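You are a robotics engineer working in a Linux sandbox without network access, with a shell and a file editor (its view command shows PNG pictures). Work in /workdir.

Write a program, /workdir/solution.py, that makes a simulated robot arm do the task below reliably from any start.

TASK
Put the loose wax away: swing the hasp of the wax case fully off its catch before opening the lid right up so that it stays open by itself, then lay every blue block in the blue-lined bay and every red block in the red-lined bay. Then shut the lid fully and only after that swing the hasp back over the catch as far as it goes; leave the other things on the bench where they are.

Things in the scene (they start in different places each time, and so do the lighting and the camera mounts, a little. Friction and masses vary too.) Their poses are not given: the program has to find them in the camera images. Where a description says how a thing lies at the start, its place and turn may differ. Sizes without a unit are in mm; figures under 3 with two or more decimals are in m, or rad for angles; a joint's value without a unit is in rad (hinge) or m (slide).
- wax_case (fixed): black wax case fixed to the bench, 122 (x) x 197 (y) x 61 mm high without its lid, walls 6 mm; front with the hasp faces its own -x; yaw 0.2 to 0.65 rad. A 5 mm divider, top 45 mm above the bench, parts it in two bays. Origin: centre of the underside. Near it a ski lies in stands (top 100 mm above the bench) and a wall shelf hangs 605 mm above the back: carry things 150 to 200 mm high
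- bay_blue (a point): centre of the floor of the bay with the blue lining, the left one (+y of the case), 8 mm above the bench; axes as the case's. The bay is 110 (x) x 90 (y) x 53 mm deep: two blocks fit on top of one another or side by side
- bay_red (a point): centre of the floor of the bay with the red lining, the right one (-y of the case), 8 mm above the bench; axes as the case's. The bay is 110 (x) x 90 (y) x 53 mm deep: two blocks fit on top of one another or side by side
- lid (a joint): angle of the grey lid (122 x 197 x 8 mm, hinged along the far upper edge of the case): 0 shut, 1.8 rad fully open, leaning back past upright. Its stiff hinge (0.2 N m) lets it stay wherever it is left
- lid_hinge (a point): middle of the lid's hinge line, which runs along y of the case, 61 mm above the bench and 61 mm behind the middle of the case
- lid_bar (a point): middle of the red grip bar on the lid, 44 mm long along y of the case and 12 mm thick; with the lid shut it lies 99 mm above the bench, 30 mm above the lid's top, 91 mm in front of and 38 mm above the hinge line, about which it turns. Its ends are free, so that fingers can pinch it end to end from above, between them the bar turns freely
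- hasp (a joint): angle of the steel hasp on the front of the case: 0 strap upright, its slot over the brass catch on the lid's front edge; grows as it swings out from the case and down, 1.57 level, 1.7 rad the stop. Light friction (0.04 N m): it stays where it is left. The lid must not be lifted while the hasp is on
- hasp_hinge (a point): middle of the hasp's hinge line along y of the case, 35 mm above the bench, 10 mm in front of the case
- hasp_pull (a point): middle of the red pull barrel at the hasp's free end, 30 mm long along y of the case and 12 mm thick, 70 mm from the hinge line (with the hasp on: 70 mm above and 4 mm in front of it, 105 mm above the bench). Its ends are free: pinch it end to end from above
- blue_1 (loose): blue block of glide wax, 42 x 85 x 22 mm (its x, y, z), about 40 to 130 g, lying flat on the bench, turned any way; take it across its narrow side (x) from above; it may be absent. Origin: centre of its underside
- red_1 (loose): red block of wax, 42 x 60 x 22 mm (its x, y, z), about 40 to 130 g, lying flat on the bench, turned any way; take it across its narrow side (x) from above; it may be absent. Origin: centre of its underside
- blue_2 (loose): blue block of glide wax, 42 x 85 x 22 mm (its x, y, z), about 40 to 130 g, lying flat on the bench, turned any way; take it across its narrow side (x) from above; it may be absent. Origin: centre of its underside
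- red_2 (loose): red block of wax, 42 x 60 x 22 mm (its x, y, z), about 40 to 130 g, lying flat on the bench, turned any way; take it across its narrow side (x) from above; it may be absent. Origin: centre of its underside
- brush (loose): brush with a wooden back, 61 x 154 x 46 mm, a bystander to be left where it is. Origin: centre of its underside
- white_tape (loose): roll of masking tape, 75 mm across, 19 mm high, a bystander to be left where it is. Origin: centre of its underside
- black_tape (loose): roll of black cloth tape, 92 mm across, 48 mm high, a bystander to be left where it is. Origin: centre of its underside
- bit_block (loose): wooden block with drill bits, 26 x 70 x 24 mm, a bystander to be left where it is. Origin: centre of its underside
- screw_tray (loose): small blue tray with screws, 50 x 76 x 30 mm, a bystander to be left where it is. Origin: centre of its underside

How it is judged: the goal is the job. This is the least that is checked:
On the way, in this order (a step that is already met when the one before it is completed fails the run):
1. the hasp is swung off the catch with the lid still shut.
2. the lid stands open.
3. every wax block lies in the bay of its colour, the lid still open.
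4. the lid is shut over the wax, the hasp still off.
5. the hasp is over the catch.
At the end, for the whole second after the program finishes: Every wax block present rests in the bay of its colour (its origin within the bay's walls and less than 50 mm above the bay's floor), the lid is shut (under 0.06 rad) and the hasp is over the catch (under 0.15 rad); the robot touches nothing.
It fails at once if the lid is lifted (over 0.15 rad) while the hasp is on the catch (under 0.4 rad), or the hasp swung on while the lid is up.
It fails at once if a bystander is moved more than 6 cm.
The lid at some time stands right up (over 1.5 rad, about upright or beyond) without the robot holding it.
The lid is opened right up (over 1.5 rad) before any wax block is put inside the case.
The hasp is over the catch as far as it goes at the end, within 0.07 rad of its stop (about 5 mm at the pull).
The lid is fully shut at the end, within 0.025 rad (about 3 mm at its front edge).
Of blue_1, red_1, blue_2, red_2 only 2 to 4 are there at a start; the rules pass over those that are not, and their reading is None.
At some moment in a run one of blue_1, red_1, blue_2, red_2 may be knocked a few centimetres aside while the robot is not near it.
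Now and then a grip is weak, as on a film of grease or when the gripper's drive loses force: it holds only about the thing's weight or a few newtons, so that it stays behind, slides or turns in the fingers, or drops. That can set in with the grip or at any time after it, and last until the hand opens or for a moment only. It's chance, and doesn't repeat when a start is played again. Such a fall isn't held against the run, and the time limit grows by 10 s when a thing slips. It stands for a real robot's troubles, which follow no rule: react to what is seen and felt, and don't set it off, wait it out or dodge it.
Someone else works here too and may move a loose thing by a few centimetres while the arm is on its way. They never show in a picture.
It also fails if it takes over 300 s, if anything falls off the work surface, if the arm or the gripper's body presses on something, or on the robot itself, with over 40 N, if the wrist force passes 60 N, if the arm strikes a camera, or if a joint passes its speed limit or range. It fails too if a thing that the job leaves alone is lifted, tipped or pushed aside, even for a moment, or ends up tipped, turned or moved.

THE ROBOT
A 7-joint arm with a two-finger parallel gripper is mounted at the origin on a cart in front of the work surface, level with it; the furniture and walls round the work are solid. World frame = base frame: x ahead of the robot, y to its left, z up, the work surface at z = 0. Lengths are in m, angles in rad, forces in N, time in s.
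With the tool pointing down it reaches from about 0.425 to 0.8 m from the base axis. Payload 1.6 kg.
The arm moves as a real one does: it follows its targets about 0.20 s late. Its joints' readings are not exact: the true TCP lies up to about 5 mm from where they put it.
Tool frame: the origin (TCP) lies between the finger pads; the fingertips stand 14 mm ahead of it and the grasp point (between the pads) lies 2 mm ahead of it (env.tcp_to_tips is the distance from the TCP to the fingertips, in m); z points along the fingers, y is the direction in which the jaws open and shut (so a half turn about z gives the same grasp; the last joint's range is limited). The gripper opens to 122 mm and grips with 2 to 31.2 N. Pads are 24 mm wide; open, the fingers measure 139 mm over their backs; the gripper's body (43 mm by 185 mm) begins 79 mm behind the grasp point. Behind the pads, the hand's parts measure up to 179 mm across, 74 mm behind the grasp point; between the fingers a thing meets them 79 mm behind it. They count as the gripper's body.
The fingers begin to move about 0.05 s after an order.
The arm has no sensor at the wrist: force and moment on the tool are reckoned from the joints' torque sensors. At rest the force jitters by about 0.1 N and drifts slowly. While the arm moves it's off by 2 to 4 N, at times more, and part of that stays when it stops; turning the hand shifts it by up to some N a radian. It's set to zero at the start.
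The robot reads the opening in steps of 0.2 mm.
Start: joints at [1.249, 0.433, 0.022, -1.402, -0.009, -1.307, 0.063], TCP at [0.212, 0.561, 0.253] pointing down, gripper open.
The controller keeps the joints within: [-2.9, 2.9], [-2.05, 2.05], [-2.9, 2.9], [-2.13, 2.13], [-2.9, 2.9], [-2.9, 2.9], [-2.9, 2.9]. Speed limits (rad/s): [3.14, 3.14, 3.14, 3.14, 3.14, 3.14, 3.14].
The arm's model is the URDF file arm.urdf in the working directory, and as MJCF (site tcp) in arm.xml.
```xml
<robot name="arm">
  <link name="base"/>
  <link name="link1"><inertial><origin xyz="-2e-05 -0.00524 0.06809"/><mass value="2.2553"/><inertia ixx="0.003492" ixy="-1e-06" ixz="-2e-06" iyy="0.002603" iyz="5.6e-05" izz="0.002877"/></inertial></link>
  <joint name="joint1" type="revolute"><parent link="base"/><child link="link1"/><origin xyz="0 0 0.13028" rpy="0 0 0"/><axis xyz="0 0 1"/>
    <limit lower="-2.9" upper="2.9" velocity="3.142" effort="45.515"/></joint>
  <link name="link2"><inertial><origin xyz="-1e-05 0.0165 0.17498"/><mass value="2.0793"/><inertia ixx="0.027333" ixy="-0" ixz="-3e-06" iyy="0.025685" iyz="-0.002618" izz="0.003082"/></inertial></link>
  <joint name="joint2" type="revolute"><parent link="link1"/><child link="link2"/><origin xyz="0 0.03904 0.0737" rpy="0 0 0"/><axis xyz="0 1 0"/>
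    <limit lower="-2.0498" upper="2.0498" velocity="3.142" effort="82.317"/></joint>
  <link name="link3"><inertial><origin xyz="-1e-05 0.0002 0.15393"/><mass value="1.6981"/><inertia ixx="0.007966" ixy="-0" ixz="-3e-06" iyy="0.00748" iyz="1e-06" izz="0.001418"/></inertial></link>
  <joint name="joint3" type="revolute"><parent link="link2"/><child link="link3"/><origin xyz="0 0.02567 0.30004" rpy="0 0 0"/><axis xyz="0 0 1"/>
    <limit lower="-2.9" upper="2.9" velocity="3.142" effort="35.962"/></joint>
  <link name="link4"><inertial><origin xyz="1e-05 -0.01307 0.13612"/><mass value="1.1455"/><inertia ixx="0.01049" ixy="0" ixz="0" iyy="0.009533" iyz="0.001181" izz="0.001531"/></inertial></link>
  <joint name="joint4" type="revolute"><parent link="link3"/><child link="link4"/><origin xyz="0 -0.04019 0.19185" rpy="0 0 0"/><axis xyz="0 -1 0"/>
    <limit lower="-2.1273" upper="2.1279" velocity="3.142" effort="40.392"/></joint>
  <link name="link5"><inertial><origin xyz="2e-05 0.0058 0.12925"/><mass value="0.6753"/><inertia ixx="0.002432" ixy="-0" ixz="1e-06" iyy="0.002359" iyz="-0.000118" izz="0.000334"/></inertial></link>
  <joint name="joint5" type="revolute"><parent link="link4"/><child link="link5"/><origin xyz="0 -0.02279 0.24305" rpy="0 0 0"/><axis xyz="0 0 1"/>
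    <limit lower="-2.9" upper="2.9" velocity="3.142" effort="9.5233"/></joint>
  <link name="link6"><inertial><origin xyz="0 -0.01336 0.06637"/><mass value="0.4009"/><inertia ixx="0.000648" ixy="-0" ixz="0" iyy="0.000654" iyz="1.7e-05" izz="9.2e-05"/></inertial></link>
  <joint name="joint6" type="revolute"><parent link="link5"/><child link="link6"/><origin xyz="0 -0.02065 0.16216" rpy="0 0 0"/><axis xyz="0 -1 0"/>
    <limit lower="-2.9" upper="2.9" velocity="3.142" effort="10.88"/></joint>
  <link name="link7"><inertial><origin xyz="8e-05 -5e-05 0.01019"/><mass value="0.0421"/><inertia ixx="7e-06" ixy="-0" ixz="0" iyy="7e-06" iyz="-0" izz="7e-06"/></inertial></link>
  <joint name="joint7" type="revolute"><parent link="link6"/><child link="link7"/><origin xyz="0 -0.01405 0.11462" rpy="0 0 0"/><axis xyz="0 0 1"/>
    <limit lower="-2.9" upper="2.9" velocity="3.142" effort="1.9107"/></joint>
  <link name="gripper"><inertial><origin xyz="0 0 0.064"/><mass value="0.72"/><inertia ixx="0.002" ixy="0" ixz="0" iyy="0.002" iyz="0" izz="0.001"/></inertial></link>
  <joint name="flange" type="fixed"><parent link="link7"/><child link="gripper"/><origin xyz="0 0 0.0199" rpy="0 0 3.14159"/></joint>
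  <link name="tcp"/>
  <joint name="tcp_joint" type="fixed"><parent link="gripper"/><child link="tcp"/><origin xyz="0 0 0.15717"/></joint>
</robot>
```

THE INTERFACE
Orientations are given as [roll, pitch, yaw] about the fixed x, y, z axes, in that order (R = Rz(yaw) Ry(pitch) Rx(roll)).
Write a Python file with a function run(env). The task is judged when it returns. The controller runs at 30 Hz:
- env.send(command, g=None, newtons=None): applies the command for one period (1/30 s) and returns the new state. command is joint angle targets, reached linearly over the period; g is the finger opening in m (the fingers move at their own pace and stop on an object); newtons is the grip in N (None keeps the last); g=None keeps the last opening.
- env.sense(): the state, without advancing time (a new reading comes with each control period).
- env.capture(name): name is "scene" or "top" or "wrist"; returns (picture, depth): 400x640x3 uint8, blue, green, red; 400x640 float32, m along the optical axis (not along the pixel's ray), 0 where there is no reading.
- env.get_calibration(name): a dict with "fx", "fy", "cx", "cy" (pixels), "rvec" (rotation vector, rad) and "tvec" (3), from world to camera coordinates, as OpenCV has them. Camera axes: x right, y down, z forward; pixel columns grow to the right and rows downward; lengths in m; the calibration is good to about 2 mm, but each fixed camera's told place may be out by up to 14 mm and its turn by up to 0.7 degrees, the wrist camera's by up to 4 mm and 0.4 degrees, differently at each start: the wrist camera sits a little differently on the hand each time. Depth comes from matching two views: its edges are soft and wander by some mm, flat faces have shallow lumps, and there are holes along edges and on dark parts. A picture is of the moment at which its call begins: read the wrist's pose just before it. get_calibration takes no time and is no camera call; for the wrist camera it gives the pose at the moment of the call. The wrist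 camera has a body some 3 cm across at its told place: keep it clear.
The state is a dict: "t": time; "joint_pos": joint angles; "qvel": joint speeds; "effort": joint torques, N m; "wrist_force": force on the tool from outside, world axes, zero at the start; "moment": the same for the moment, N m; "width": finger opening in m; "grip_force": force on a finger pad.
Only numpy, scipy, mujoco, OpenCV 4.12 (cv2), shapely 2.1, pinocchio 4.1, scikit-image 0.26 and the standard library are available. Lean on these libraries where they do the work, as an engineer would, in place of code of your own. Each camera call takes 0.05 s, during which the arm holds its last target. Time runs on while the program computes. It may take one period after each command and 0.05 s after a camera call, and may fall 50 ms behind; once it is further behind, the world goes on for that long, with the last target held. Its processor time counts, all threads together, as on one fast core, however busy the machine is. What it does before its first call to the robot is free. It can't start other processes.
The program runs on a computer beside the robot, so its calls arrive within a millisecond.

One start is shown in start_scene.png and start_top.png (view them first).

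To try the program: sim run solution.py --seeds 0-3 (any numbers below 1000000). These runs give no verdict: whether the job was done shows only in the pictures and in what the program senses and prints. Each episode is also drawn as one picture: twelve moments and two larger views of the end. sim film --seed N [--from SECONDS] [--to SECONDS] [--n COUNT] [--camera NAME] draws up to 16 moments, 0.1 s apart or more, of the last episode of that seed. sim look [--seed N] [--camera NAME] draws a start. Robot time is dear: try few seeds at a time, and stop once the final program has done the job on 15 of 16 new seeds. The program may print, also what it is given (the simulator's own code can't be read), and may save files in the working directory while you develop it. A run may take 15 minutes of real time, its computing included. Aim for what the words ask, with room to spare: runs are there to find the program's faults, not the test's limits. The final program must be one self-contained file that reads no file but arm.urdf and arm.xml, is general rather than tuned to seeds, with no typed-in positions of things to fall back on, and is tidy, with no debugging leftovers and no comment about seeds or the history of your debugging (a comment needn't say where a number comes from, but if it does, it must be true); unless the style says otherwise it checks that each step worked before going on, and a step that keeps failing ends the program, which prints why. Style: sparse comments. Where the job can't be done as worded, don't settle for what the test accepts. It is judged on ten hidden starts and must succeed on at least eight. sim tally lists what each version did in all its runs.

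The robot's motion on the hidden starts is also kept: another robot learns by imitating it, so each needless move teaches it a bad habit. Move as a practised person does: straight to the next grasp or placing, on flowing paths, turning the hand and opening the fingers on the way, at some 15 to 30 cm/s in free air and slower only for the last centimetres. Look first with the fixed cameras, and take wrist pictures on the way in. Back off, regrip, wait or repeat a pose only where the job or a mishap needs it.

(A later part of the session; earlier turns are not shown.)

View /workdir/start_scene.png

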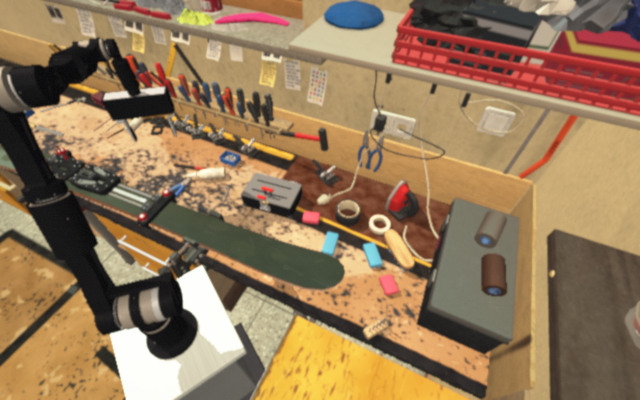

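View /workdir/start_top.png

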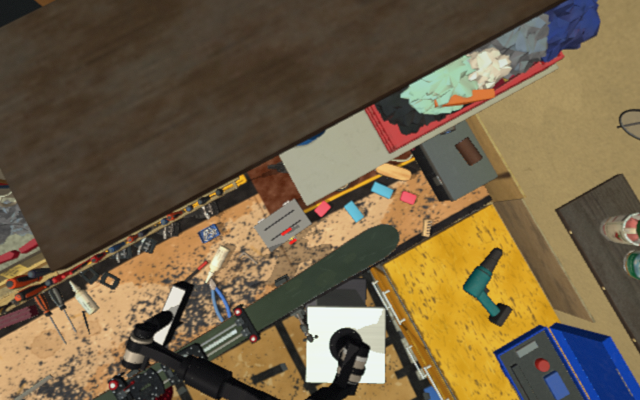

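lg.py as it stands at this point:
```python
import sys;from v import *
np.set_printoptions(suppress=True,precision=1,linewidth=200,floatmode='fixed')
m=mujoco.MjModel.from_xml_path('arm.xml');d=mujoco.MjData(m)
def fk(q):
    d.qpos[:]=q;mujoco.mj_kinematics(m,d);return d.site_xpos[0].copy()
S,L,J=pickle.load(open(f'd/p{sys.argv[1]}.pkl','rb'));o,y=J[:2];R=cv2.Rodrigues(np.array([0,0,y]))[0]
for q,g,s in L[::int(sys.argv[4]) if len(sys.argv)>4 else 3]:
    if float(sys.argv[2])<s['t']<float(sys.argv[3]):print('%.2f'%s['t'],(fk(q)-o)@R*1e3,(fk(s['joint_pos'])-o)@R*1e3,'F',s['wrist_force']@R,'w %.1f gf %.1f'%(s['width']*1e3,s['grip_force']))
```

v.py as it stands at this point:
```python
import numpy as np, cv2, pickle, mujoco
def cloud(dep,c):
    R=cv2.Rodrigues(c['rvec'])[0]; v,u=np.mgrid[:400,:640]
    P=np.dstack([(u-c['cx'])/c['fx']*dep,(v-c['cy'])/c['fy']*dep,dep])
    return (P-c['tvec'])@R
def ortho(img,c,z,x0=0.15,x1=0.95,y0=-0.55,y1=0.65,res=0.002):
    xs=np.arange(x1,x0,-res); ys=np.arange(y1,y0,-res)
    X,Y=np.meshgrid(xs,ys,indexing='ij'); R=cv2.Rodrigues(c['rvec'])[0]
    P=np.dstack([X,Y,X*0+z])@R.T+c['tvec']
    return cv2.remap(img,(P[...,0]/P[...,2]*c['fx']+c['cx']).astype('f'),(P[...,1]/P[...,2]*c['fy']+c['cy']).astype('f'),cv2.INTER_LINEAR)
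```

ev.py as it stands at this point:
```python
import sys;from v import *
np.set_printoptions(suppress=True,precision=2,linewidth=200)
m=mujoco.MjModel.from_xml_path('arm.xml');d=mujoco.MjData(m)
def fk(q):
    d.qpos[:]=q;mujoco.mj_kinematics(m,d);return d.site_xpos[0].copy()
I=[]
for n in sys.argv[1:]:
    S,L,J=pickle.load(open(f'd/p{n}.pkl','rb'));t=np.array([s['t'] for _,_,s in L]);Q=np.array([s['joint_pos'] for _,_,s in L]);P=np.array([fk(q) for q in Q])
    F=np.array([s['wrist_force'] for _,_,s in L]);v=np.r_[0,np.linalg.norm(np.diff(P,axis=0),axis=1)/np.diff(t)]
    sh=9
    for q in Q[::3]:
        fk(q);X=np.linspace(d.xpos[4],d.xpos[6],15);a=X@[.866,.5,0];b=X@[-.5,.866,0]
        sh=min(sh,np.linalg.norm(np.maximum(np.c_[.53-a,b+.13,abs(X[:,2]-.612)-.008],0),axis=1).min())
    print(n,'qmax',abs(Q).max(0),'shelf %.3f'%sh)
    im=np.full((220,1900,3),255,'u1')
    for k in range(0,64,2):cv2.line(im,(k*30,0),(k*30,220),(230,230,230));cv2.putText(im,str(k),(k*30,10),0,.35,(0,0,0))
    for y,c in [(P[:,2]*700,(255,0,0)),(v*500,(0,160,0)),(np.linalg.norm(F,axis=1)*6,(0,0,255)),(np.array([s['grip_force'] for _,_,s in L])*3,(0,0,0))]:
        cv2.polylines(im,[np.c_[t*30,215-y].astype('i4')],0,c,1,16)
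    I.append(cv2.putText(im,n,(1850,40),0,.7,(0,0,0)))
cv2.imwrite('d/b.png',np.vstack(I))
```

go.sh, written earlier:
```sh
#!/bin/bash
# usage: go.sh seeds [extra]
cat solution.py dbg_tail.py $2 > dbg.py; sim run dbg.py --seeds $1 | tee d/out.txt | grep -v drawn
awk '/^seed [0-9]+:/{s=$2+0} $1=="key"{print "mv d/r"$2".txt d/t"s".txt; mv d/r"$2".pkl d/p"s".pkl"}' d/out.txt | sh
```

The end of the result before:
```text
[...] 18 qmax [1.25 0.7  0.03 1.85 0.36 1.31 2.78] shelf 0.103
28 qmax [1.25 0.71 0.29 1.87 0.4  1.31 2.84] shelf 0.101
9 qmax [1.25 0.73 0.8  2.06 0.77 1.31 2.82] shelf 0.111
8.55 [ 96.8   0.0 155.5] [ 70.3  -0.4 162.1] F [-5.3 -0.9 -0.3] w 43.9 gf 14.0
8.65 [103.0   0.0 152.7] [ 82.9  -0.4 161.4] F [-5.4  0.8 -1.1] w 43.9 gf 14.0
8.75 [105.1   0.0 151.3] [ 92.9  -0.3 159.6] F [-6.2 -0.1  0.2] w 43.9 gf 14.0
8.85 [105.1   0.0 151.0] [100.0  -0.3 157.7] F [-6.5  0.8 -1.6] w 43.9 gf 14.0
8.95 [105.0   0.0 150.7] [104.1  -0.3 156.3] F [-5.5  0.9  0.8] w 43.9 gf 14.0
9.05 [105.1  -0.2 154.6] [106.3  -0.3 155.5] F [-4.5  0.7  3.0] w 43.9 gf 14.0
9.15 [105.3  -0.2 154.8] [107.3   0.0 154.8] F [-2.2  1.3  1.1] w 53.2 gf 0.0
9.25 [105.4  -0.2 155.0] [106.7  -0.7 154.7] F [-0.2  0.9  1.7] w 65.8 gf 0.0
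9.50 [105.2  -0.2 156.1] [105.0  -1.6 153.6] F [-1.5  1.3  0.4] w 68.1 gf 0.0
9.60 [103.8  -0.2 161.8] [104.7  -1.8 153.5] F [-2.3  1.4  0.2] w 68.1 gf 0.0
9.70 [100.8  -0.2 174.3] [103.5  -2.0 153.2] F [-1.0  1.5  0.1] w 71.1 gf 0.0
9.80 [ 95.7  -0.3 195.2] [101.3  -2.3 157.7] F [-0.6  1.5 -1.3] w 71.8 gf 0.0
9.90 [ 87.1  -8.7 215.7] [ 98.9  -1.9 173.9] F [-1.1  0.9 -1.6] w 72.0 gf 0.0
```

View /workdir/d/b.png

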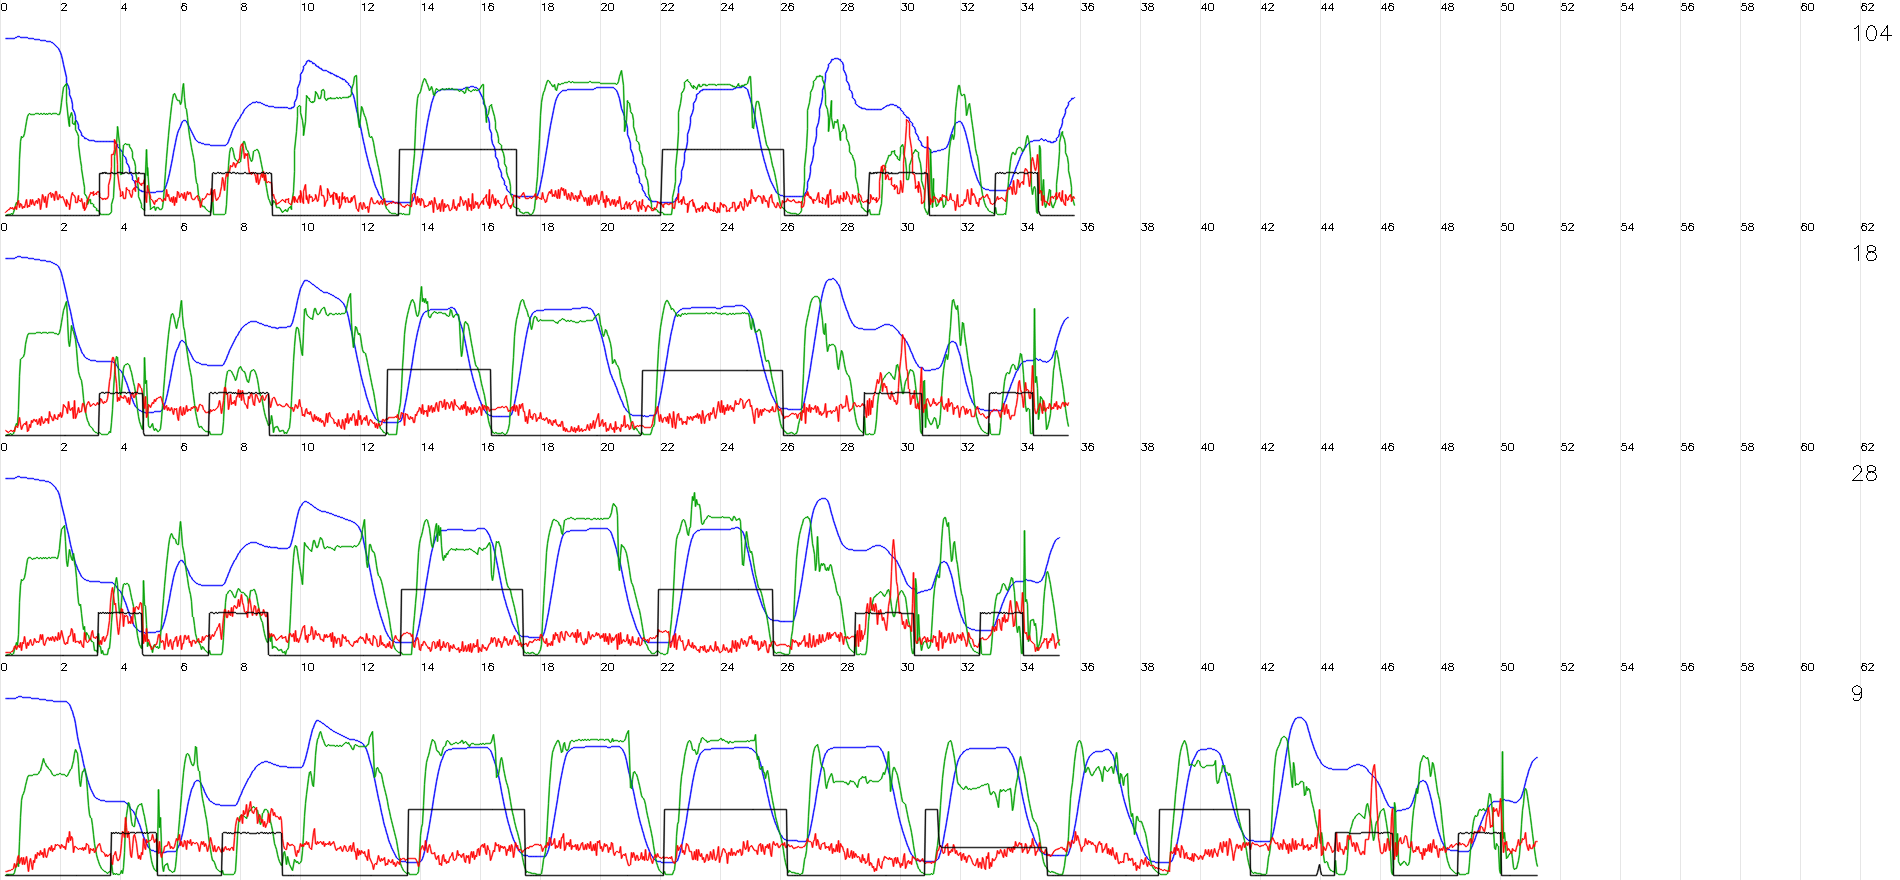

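```bash
cd /workdir; python lg.py 9 43.55 44.3 2; echo; python lg.py 9 45.4 46.1 2; python - <<'E'
from v import *
np.set_printoptions(suppress=True,precision=2)
S,L,J=pickle.load(open('d/p9.pkl','rb'))
for q,g,s in L[::3]:
    if 45.3<s['t']<46.1:print(s['t'],s['qvel'])
E
```

```text
43.61 [102.3  -0.0 171.7] [ 92.7  -2.5 207.9] F [-1.8  3.5 -1.0] w 68.1 gf 0.0
43.67 [104.0   0.0 164.7] [ 96.8  -2.5 197.6] F [-2.3  3.6 -0.4] w 68.1 gf 0.0
43.74 [105.4   0.0 159.0] [100.2  -2.3 188.5] F [-2.9  3.7  0.3] w 68.1 gf 0.0
43.81 [106.5   0.0 154.4] [102.7  -2.0 180.4] F [-3.1  3.8 -0.4] w 68.1 gf 0.0
43.88 [107.2   0.0 151.7] [104.7  -1.7 173.6] F [-2.6  3.5 -0.1] w 68.1 gf 0.0
43.94 [107.4   0.0 151.0] [105.9  -1.5 167.7] F [-5.8  3.8  3.1] w 68.1 gf 2.3
44.01 [107.4   0.0 151.0] [106.4  -1.1 163.3] F [-7.0  2.4  2.0] w 68.1 gf 1.4
44.08 [107.4   0.0 151.0] [107.6   0.1 158.4] F [-0.8  3.2 -1.0] w 68.1 gf 0.0
44.14 [107.4   0.0 151.0] [107.8   0.1 156.3] F [-2.8  3.3 -0.9] w 68.1 gf 0.0
44.21 [107.4   0.0 151.0] [108.0   0.5 154.7] F [-2.8  3.6 -1.0] w 68.1 gf 0.0
44.27 [107.4   0.0 151.0] [107.8   0.7 153.4] F [-3.0  4.2 -1.7] w 68.1 gf 0.0

45.41 [ 27.3   0.0 154.8] [ 52.6   0.2 156.9] F [ 2.0  3.1 -1.4] w 43.8 gf 14.0
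45.48 [ 19.9   0.0 151.2] [ 45.1   0.2 155.3] F [ 2.2  2.5 -0.6] w 43.8 gf 14.0
45.54 [ 12.9   0.0 146.8] [ 36.7   0.2 152.8] F [ 3.6  3.7 -3.0] w 43.8 gf 14.0
45.61 [  6.3   0.0 141.8] [ 28.1   0.2 149.4] F [ 2.0  2.9 -4.8] w 43.8 gf 14.0
45.67 [  0.1   0.0 136.2] [ 21.0   0.1 145.9] F [ 4.3  3.4 -8.4] w 43.8 gf 14.0
45.74 [ -5.3   0.0 129.7] [ 15.5   0.1 143.0] F [  9.1   4.4 -13.6] w 43.8 gf 14.0
45.81 [ -9.9   0.0 122.4] [ 11.3   0.1 140.5] F [ 11.0   2.9 -14.5] w 43.8 gf 14.0
45.88 [-14.1   0.0 115.0] [  5.8   0.1 136.6] F [ 7.8  4.2 -9.1] w 43.8 gf 14.0
45.94 [-18.0   0.0 108.1] [  0.2   0.1 131.8] F [ 4.0  4.0 -2.8] w 43.8 gf 14.0
46.01 [-21.1   0.0 102.4] [ -5.5   0.1 126.0] F [2.4 3.0 0.4] w 43.8 gf 14.0
46.08 [-23.5   0.0  98.1] [-11.0   0.0 119.3] F [1.0 3.3 0.8] w 43.8 gf 14.0
45.3417 [-0.01 -0.07 -0.   -0.01  0.34 -0.34 -0.22]
45.4417 [-0.01 -0.03 -0.   -0.01  0.31 -0.31 -0.19]
45.5417 [-0.   -0.02 -0.01 -0.06  0.27 -0.31 -0.13]
45.6417 [ 0.    0.01 -0.01 -0.06  0.16 -0.23 -0.07]
45.7417 [ 0.02  0.02 -0.01 -0.05  0.03 -0.14 -0.  ]
45.8417 [ 0.    0.07  0.01 -0.01  0.1  -0.24 -0.07]
45.9417 [ 0.05  0.13 -0.    0.    0.03 -0.28  0.01]
46.0417 [ 0.03  0.17  0.   -0.    0.03 -0.25  0.01]
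```

```bash
cd /workdir; awk 'length>120{print NR": "length}' solution.py; grep -n "#" solution.py | cut -c1-170; sim run solution.py --seeds 200-207 | grep -v drawn
```

```text
21:METRIC = np.array([1, 1, 1, 0.135, 0.25, 0.25, 0.2])  # path length per unit of each pose coordinate
27:LID_SLANT = 0.5  # of the way to and from the open lid's bar, to keep off the wall behind it
29:BESIDE_CASE = -0.15  # y, in the case's frame, from which on the hand is clear of the lid
50:BAY_OPENING = 0.067  # the widest at which the fingers fit a bay
101:        self.give = np.zeros(7)  # fading offset by which the hand yields to a load
239:    grip_offset: tuple  # of the TCP from the handle
243:    pitches: tuple = (0.0, 0.0)  # of the hand, shut and open
278:        edges += [((-0.147, side, 0.04), (-x, side, 0.04)) for side in (-0.015, 0.015)]  # the lowered hasp
289:    axes: np.ndarray  # columns: across, along, through
290:    seen: float = 1.0  # share of the upper face that was visible
346:        self.hsv[..., 0] += (self.hsv[..., 0] < 40) * np.uint8(180)  # reds in one unbroken range
492:    side: int  # the block's axis along which the jaws shut
531:    # Seeing
644:            points = points + 0.005 * rays / np.linalg.norm(rays, axis=1, keepdims=True)  # from surface to axis
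657:        if np.arctan2(eye_z, -eye_x) > np.median(angles):  # the outer face is the one in sight
661:    # Moving
702:        if ends[:, 1].min() > BESIDE_CASE and abs(goal[3] - self.arm.pose[3]) > 0.7:  # turning beside the open lid
709:        if (a[1] - BESIDE_CASE) * (b[1] - BESIDE_CASE) < 0:  # pass in front of the open lid's end
746:    # Hasp and lid
792:        if shut:  # press on until the stop is felt
830:    # Wax
850:            # A block on its edge is taken with the hand leaning, so that it can be laid flat.
864:                    dip = 0.014 + 0.011 * abs(pitch) + (opening / 2 + 0.008) * abs(roll)  # of the lowest fingertip
881:        berth = 0.02 if keep is None else 0.013  # the wrist camera is the more exact
1026:        roll *= abs(held.axes[1, 0])  # held end to end, the fingers have no room to lean
seed 200: ran (52.48 s, 0.05 s of it while the program computed)
  peaks (forces smoothed over 0.04 s; joint_speed as a share of its limit): {'wrist_N': 9.99, 'joint_speed': 0.55}
  printed:
    hasp at 1.515 rad
    lid at 1.782 rad
    in the case: 2 blue, 2 red
    lid at 0.008 rad
    hasp at -0.024 rad
    done: the wax is put away and the case is latched
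seed 201: ran (52.53 s, 0.07 s of it while the program computed)
  peaks (forces smoothed over 0.04 s; joint_speed as a share of its limit): {'wrist_N': 13.42, 'joint_speed': 0.53}; upsets: ['blue_2 knocked at 18.1 s']
  printed:
    hasp at 1.540 rad
    lid at 1.709 rad
    in the case: 2 blue, 2 red
    lid at -0.004 rad
    hasp at -0.025 rad
    done: the wax is put away and the case is latched
seed 202: ran (50.94 s, 0.06 s of it while the program computed)
  peaks (forces smoothed over 0.04 s; joint_speed as a share of its limit): {'wrist_N': 14.17, 'joint_speed': 0.57}; upsets: ['blue_1 knocked at 41.7 s']
  printed:
    hasp at 1.511 rad
    lid at 1.656 rad
    in the case: 2 blue, 2 red
    lid at -0.003 rad
    hasp at -0.026 rad
    done: the wax is put away and the case is latched
seed 203: ran (57.82 s)
  peaks (forces smoothed over 0.04 s; joint_speed as a share of its limit): {'wrist_N': 9.06, 'joint_speed': 0.76}; upsets: ['blue_1 was moved 23 mm at 10.9 s', 'blue_2 knocked at 15.7 s']
  printed:
    hasp at 1.524 rad
    lid at 1.759 rad
    the blue block has shifted in the fingers
    in the case: 2 blue, 1 red
    lid at 0.003 rad
    hasp at -0.030 rad
    done: the wax is put away and the case is latched
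seed 204: ran (47.88 s, 0.05 s of it while the program computed)
  peaks (forces smoothed over 0.04 s; joint_speed as a share of its limit): {'wrist_N': 13.91, 'joint_speed': 0.55}; upsets: ['blue_1 knocked at 26.6 s']
  printed:
    hasp at 1.516 rad
    lid at 1.788 rad
    the grasp of the blue block did not come off
    in the case: 2 blue, 1 red
    lid at -0.004 rad
    hasp at -0.023 rad
    done: the wax is put away and the case is latched
seed 205: ran (55.66 s, 0.06 s of it while the program computed)
  peaks (forces smoothed over 0.04 s; joint_speed as a share of its limit): {'wrist_N': 11.36, 'joint_speed': 0.68}; upsets: ['red_1 was moved 21 mm at 11.0 s', 'red_1 knocked at 17.8 s']
  printed:
    hasp at 1.524 rad
    lid at 1.785 rad
    the blue block has slipped out of the fingers
    the blue block has slipped out of the fingers
    the grasp of the red block did not come off
    in the case: 1 blue, 2 red
    lid at -0.003 rad
    hasp at -0.025 rad
    done: the wax is put away and the case is latched
seed 206: ran (35.77 s, 0.07 s of it while the program computed)
  peaks (forces smoothed over 0.04 s; joint_speed as a share of its limit): {'wrist_N': 14.62, 'joint_speed': 0.56}; upsets: ['blue_2 was moved 22 mm at 11.1 s']
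  printed:
    hasp at 1.530 rad
    lid at 1.788 rad
    in the case: 1 blue, 1 red
    lid at 0.001 rad
    hasp at -0.017 rad
    done: the wax is put away and the case is latched
seed 207: ran (43.72 s)
  peaks (forces smoothed over 0.04 s; joint_speed as a share of its limit): {'wrist_N': 14.88, 'joint_speed': 0.56}; upsets: ['blue_1 was moved 16 mm at 11.2 s']
  printed:
    hasp at 1.520 rad
    lid at 1.793 rad
    in the case: 1 blue, 2 red
    lid at 0.000 rad
    hasp at -0.023 rad
    done: the wax is put away and the case is latched
8 run
```

```bash
cd /workdir; for s in 203 204 205; do cp $(ls -t pics/film_*_$s.png | head -1) d/f$s.png; done; sim film --seed 204 --from 10 --to 40 --n 16 --camera wrist; cp $(ls -t pics/part*204* | head -1) d/a.png;  sim film --seed 205 --from 22 --to 46 --n 16 --camera wrist; ./go.sh 203-205 | grep -v "rad$"; for s in 203 204 205; do echo == $s; grep "grasp\|look_at\|place" d/t$s.txt | cut -c1-200; done; python ev.py 203 204 205
```

View /workdir/d/a.png

```text
picture: /workdir/pics/part_5_204.png
picture: /workdir/pics/part_6_205.png
seed 203: ran (50.92 s, 0.05 s of it while the program computed)
  peaks (forces smoothed over 0.04 s; joint_speed as a share of its limit): {'wrist_N': 9.95, 'joint_speed': 0.57}; upsets: ['blue_1 was moved 23 mm at 10.9 s', 'blue_2 knocked at 15.7 s']
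  printed:
    the blue block has shifted in the fingers
    in the case: 2 blue, 1 red
    DONE
    key 135724
seed 204: ran (48.29 s, 0.16 s of it while the program computed)
  peaks (forces smoothed over 0.04 s; joint_speed as a share of its limit): {'wrist_N': 14.83, 'joint_speed': 0.55}; upsets: ['blue_1 knocked at 26.7 s']
  printed:
    there is no room for the fingers round the blue block
    in the case: 2 blue, 1 red
    DONE
    key 119841
seed 205: ran (46.82 s, 0.05 s of it while the program computed)
  peaks (forces smoothed over 0.04 s; joint_speed as a share of its limit): {'wrist_N': 12.83, 'joint_speed': 0.52}; upsets: ['red_1 was moved 21 mm at 10.9 s', 'red_1 knocked at 17.6 s']
  printed:
    the grasp of the red block did not come off
    in the case: 1 blue, 2 red
    DONE
    key 149358
3 run
== 203
9.35-9.42 #7 next_grasp G(B(blue [0.568 0.113 0.011] yaw -1.71 n [0. 0. 1.] seen 0.82) [0.568 0.113 0.018 1.433 0.    0.    0.1  ] op 0.072 side 0 cost 0.7 True)
11.22-11.33 #8 look_at_block G(B(blue [0.558 0.137 0.01 ] yaw -1.67 n [0. 0. 1.] seen 0.75) [0.558 0.137 0.017 1.47  0.    0.    0.1  ] op 0.060 side 0 cost 1.5 True)
11.53-11.65 #9 look_at_block G(B(blue [0.558 0.137 0.01 ] yaw -1.67 n [0. 0. 1.] seen 0.74) [0.558 0.137 0.018 1.47  0.    0.    0.1  ] op 0.060 side 0 cost 1.2 True)
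12.62-16.03 #10 place True
16.32-16.38 #13 next_grasp G(B(red [ 0.647 -0.034  0.011] yaw -2.51 n [0. 0. 1.] seen 0.73) [ 0.647 -0.034  0.018  0.628  0.     0.     0.1  ] op 0.072 side 0 cost 0.9 True)
19.05-19.17 #14 look_at_block G(B(red [ 0.646 -0.03   0.01 ] yaw -2.51 n [0. 0. 1.] seen 0.68) [ 0.646 -0.03   0.018  0.628  0.     0.     0.1  ] op 0.072 side 0 cost 1.0 True)
20.47-24.38 #15 place True
24.70-24.73 #18 next_grasp G(B(blue [ 0.503 -0.125  0.011] yaw 2.79 n [0. 0. 1.] seen 0.40) [ 0.529 -0.135  0.02   2.79  -0.17   0.     0.4  ] op 0.072 side 0 cost 3.0 True)
26.87-27.02 #19 look_at_block G(B(blue [ 0.496 -0.126  0.01 ] yaw 2.88 n [0. 0. 1.] seen 0.36) [ 0.523 -0.133  0.019  2.884 -0.17   0.     0.6  ] op 0.072 side 0 cost 3.7 True)
27.25-27.40 #20 look_at_block G(B(blue [ 0.496 -0.126  0.01 ] yaw 2.87 n [0. 0. 1.] seen 0.34) [ 0.523 -0.133  0.019  2.865 -0.17   0.     0.6  ] op 0.072 side 0 cost 3.2 True)
27.40-27.55 #21 look_at_block G(B(blue [ 0.496 -0.125  0.01 ] yaw 2.87 n [0. 0. 1.] seen 0.29) [ 0.523 -0.133  0.019  2.865 -0.17   0.     0.6  ] op 0.072 side 0 cost 3.2 True)
27.55-27.70 #22 look_at_block G(B(blue [ 0.496 -0.126  0.01 ] yaw 2.87 n [0. 0. 1.] seen 0.25) [ 0.522 -0.133  0.019  2.865 -0.17   0.     0.6  ] op 0.072 side 0 cost 3.2 True)
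28.50-34.02 #23 place False
34.30-34.33 #26 next_grasp G(B(blue [ 0.573 -0.058  0.011] yaw 2.32 n [0. 0. 1.] seen 0.73) [ 0.592 -0.078  0.02   2.318 -0.17   0.     0.1  ] op 0.072 side 0 cost 2.8 True)
34.87-34.98 #27 look_at_block G(B(blue [ 0.574 -0.059  0.011] yaw 2.32 n [0. 0. 1.] seen 0.73) [ 0.592 -0.079  0.018  2.318  0.     0.     0.1  ] op 0.072 side 0 cost 2.3 True)
36.52-40.20 #28 place True
== 204
9.32-9.38 #7 next_grasp G(B(red [0.583 0.008 0.011] yaw -2.48 n [0. 0. 1.] seen 0.68) [0.583 0.008 0.018 0.666 0.    0.    0.3  ] op 0.072 side 0 cost 0.9 True)
11.62-11.73 #8 look_at_block G(B(red [0.589 0.01  0.011] yaw -2.48 n [0. 0. 1.] seen 0.68) [0.589 0.01  0.018 0.666 0.    0.    0.3  ] op 0.072 side 0 cost 1.0 True)
13.00-16.75 #9 place True
17.03-17.10 #12 next_grasp G(B(blue [ 0.579 -0.135  0.011] yaw -2.16 n [0. 0. 1.] seen 0.80) [ 0.586 -0.124  0.018  0.98   0.     0.     0.3  ] op 0.072 side 0 cost 1.8 True)
19.57-19.68 #13 look_at_block G(B(blue [ 0.581 -0.135  0.011] yaw -2.12 n [0. 0. 1.] seen 0.78) [ 0.588 -0.124  0.018  1.024  0.     0.     0.3  ] op 0.072 side 0 cost 2.1 True)
20.98-25.17 #14 place True
25.45-25.48 #17 next_grasp G(B(blue [ 0.578 -0.24   0.011] yaw -2.32 n [0. 0. 1.] seen 0.75) [ 0.578 -0.24   0.018  0.823  0.     0.     0.3  ] op 0.072 side 0 cost 1.5 True)
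28.58-28.70 #18 look_at_block G(B(blue [ 0.578 -0.239  0.011] yaw -2.36 n [0. 0. 1.] seen 0.77) [ 0.578 -0.239  0.018  0.785  0.     0.     0.3  ] op 0.072 side 0 cost 1.0 True)
30.03-34.52 #19 place True
34.83-35.00 #22 next_grasp G(B(blue [0.439 0.347 0.038] yaw -2.83 n [-0.163  0.505  0.847] seen 0.75) [ 0.438  0.351  0.061  3.456 -0.001  0.56   0.3  ] op 0.072 side 0 cost 23.2 False)
36.23-36.32 #23 look_at_block None
== 205
9.55-9.62 #7 next_grasp G(B(red [0.585 0.038 0.011] yaw 1.57 n [0. 0. 1.] seen 0.74) [0.585 0.038 0.018 1.571 0.    0.    0.3  ] op 0.072 side 0 cost 0.7 True)
11.45-11.57 #8 look_at_block G(B(red [0.586 0.018 0.011] yaw 1.57 n [0. 0. 1.] seen 0.67) [0.586 0.018 0.019 1.571 0.    0.    0.3  ] op 0.072 side 0 cost 0.9 True)
12.83-16.12 #9 place True
16.40-16.47 #12 next_grasp G(B(blue [ 0.565 -0.15   0.011] yaw 2.65 n [0. 0. 1.] seen 0.75) [ 0.565 -0.15   0.018  2.652  0.     0.     0.3  ] op 0.072 side 0 cost 0.3 True)
18.53-18.65 #13 look_at_block G(B(blue [ 0.565 -0.153  0.011] yaw 2.61 n [0. 0. 1.] seen 0.72) [ 0.565 -0.153  0.018  2.614  0.     0.     0.3  ] op 0.072 side 0 cost 0.4 True)
20.02-23.87 #14 place True
24.15-24.18 #17 next_grasp G(B(red [ 0.608 -0.28   0.011] yaw 2.55 n [0. 0. 1.] seen 0.67) [ 0.602 -0.275  0.018  2.551  0.     0.     0.3  ] op 0.072 side 0 cost 1.0 True)
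27.05-27.17 #18 look_at_block G(B(red [ 0.606 -0.284  0.011] yaw 2.55 n [0. 0. 1.] seen 0.69) [ 0.606 -0.284  0.019  2.551  0.     0.     0.3  ] op 0.072 side 0 cost 1.1 True)
28.50-32.45 #19 place True
32.73-32.80 #22 next_grasp G(B(red [0.54  0.244 0.039] yaw -2.85 n [-0.168  0.445  0.879] seen 0.69) [0.538 0.247 0.054 3.406 0.052 0.494 0.3  ] op 0.050 side 0 cost 4.7 True)
33.57-33.65 #23 look_at_block None
203 qmax [1.25 0.89 0.6  1.98 0.37 1.73 2.87] shelf 0.094
204 qmax [1.25 0.68 0.31 2.06 0.25 1.31 2.74] shelf 0.093
205 qmax [1.25 0.75 0.31 1.94 0.62 1.33 2.85] shelf 0.074
```

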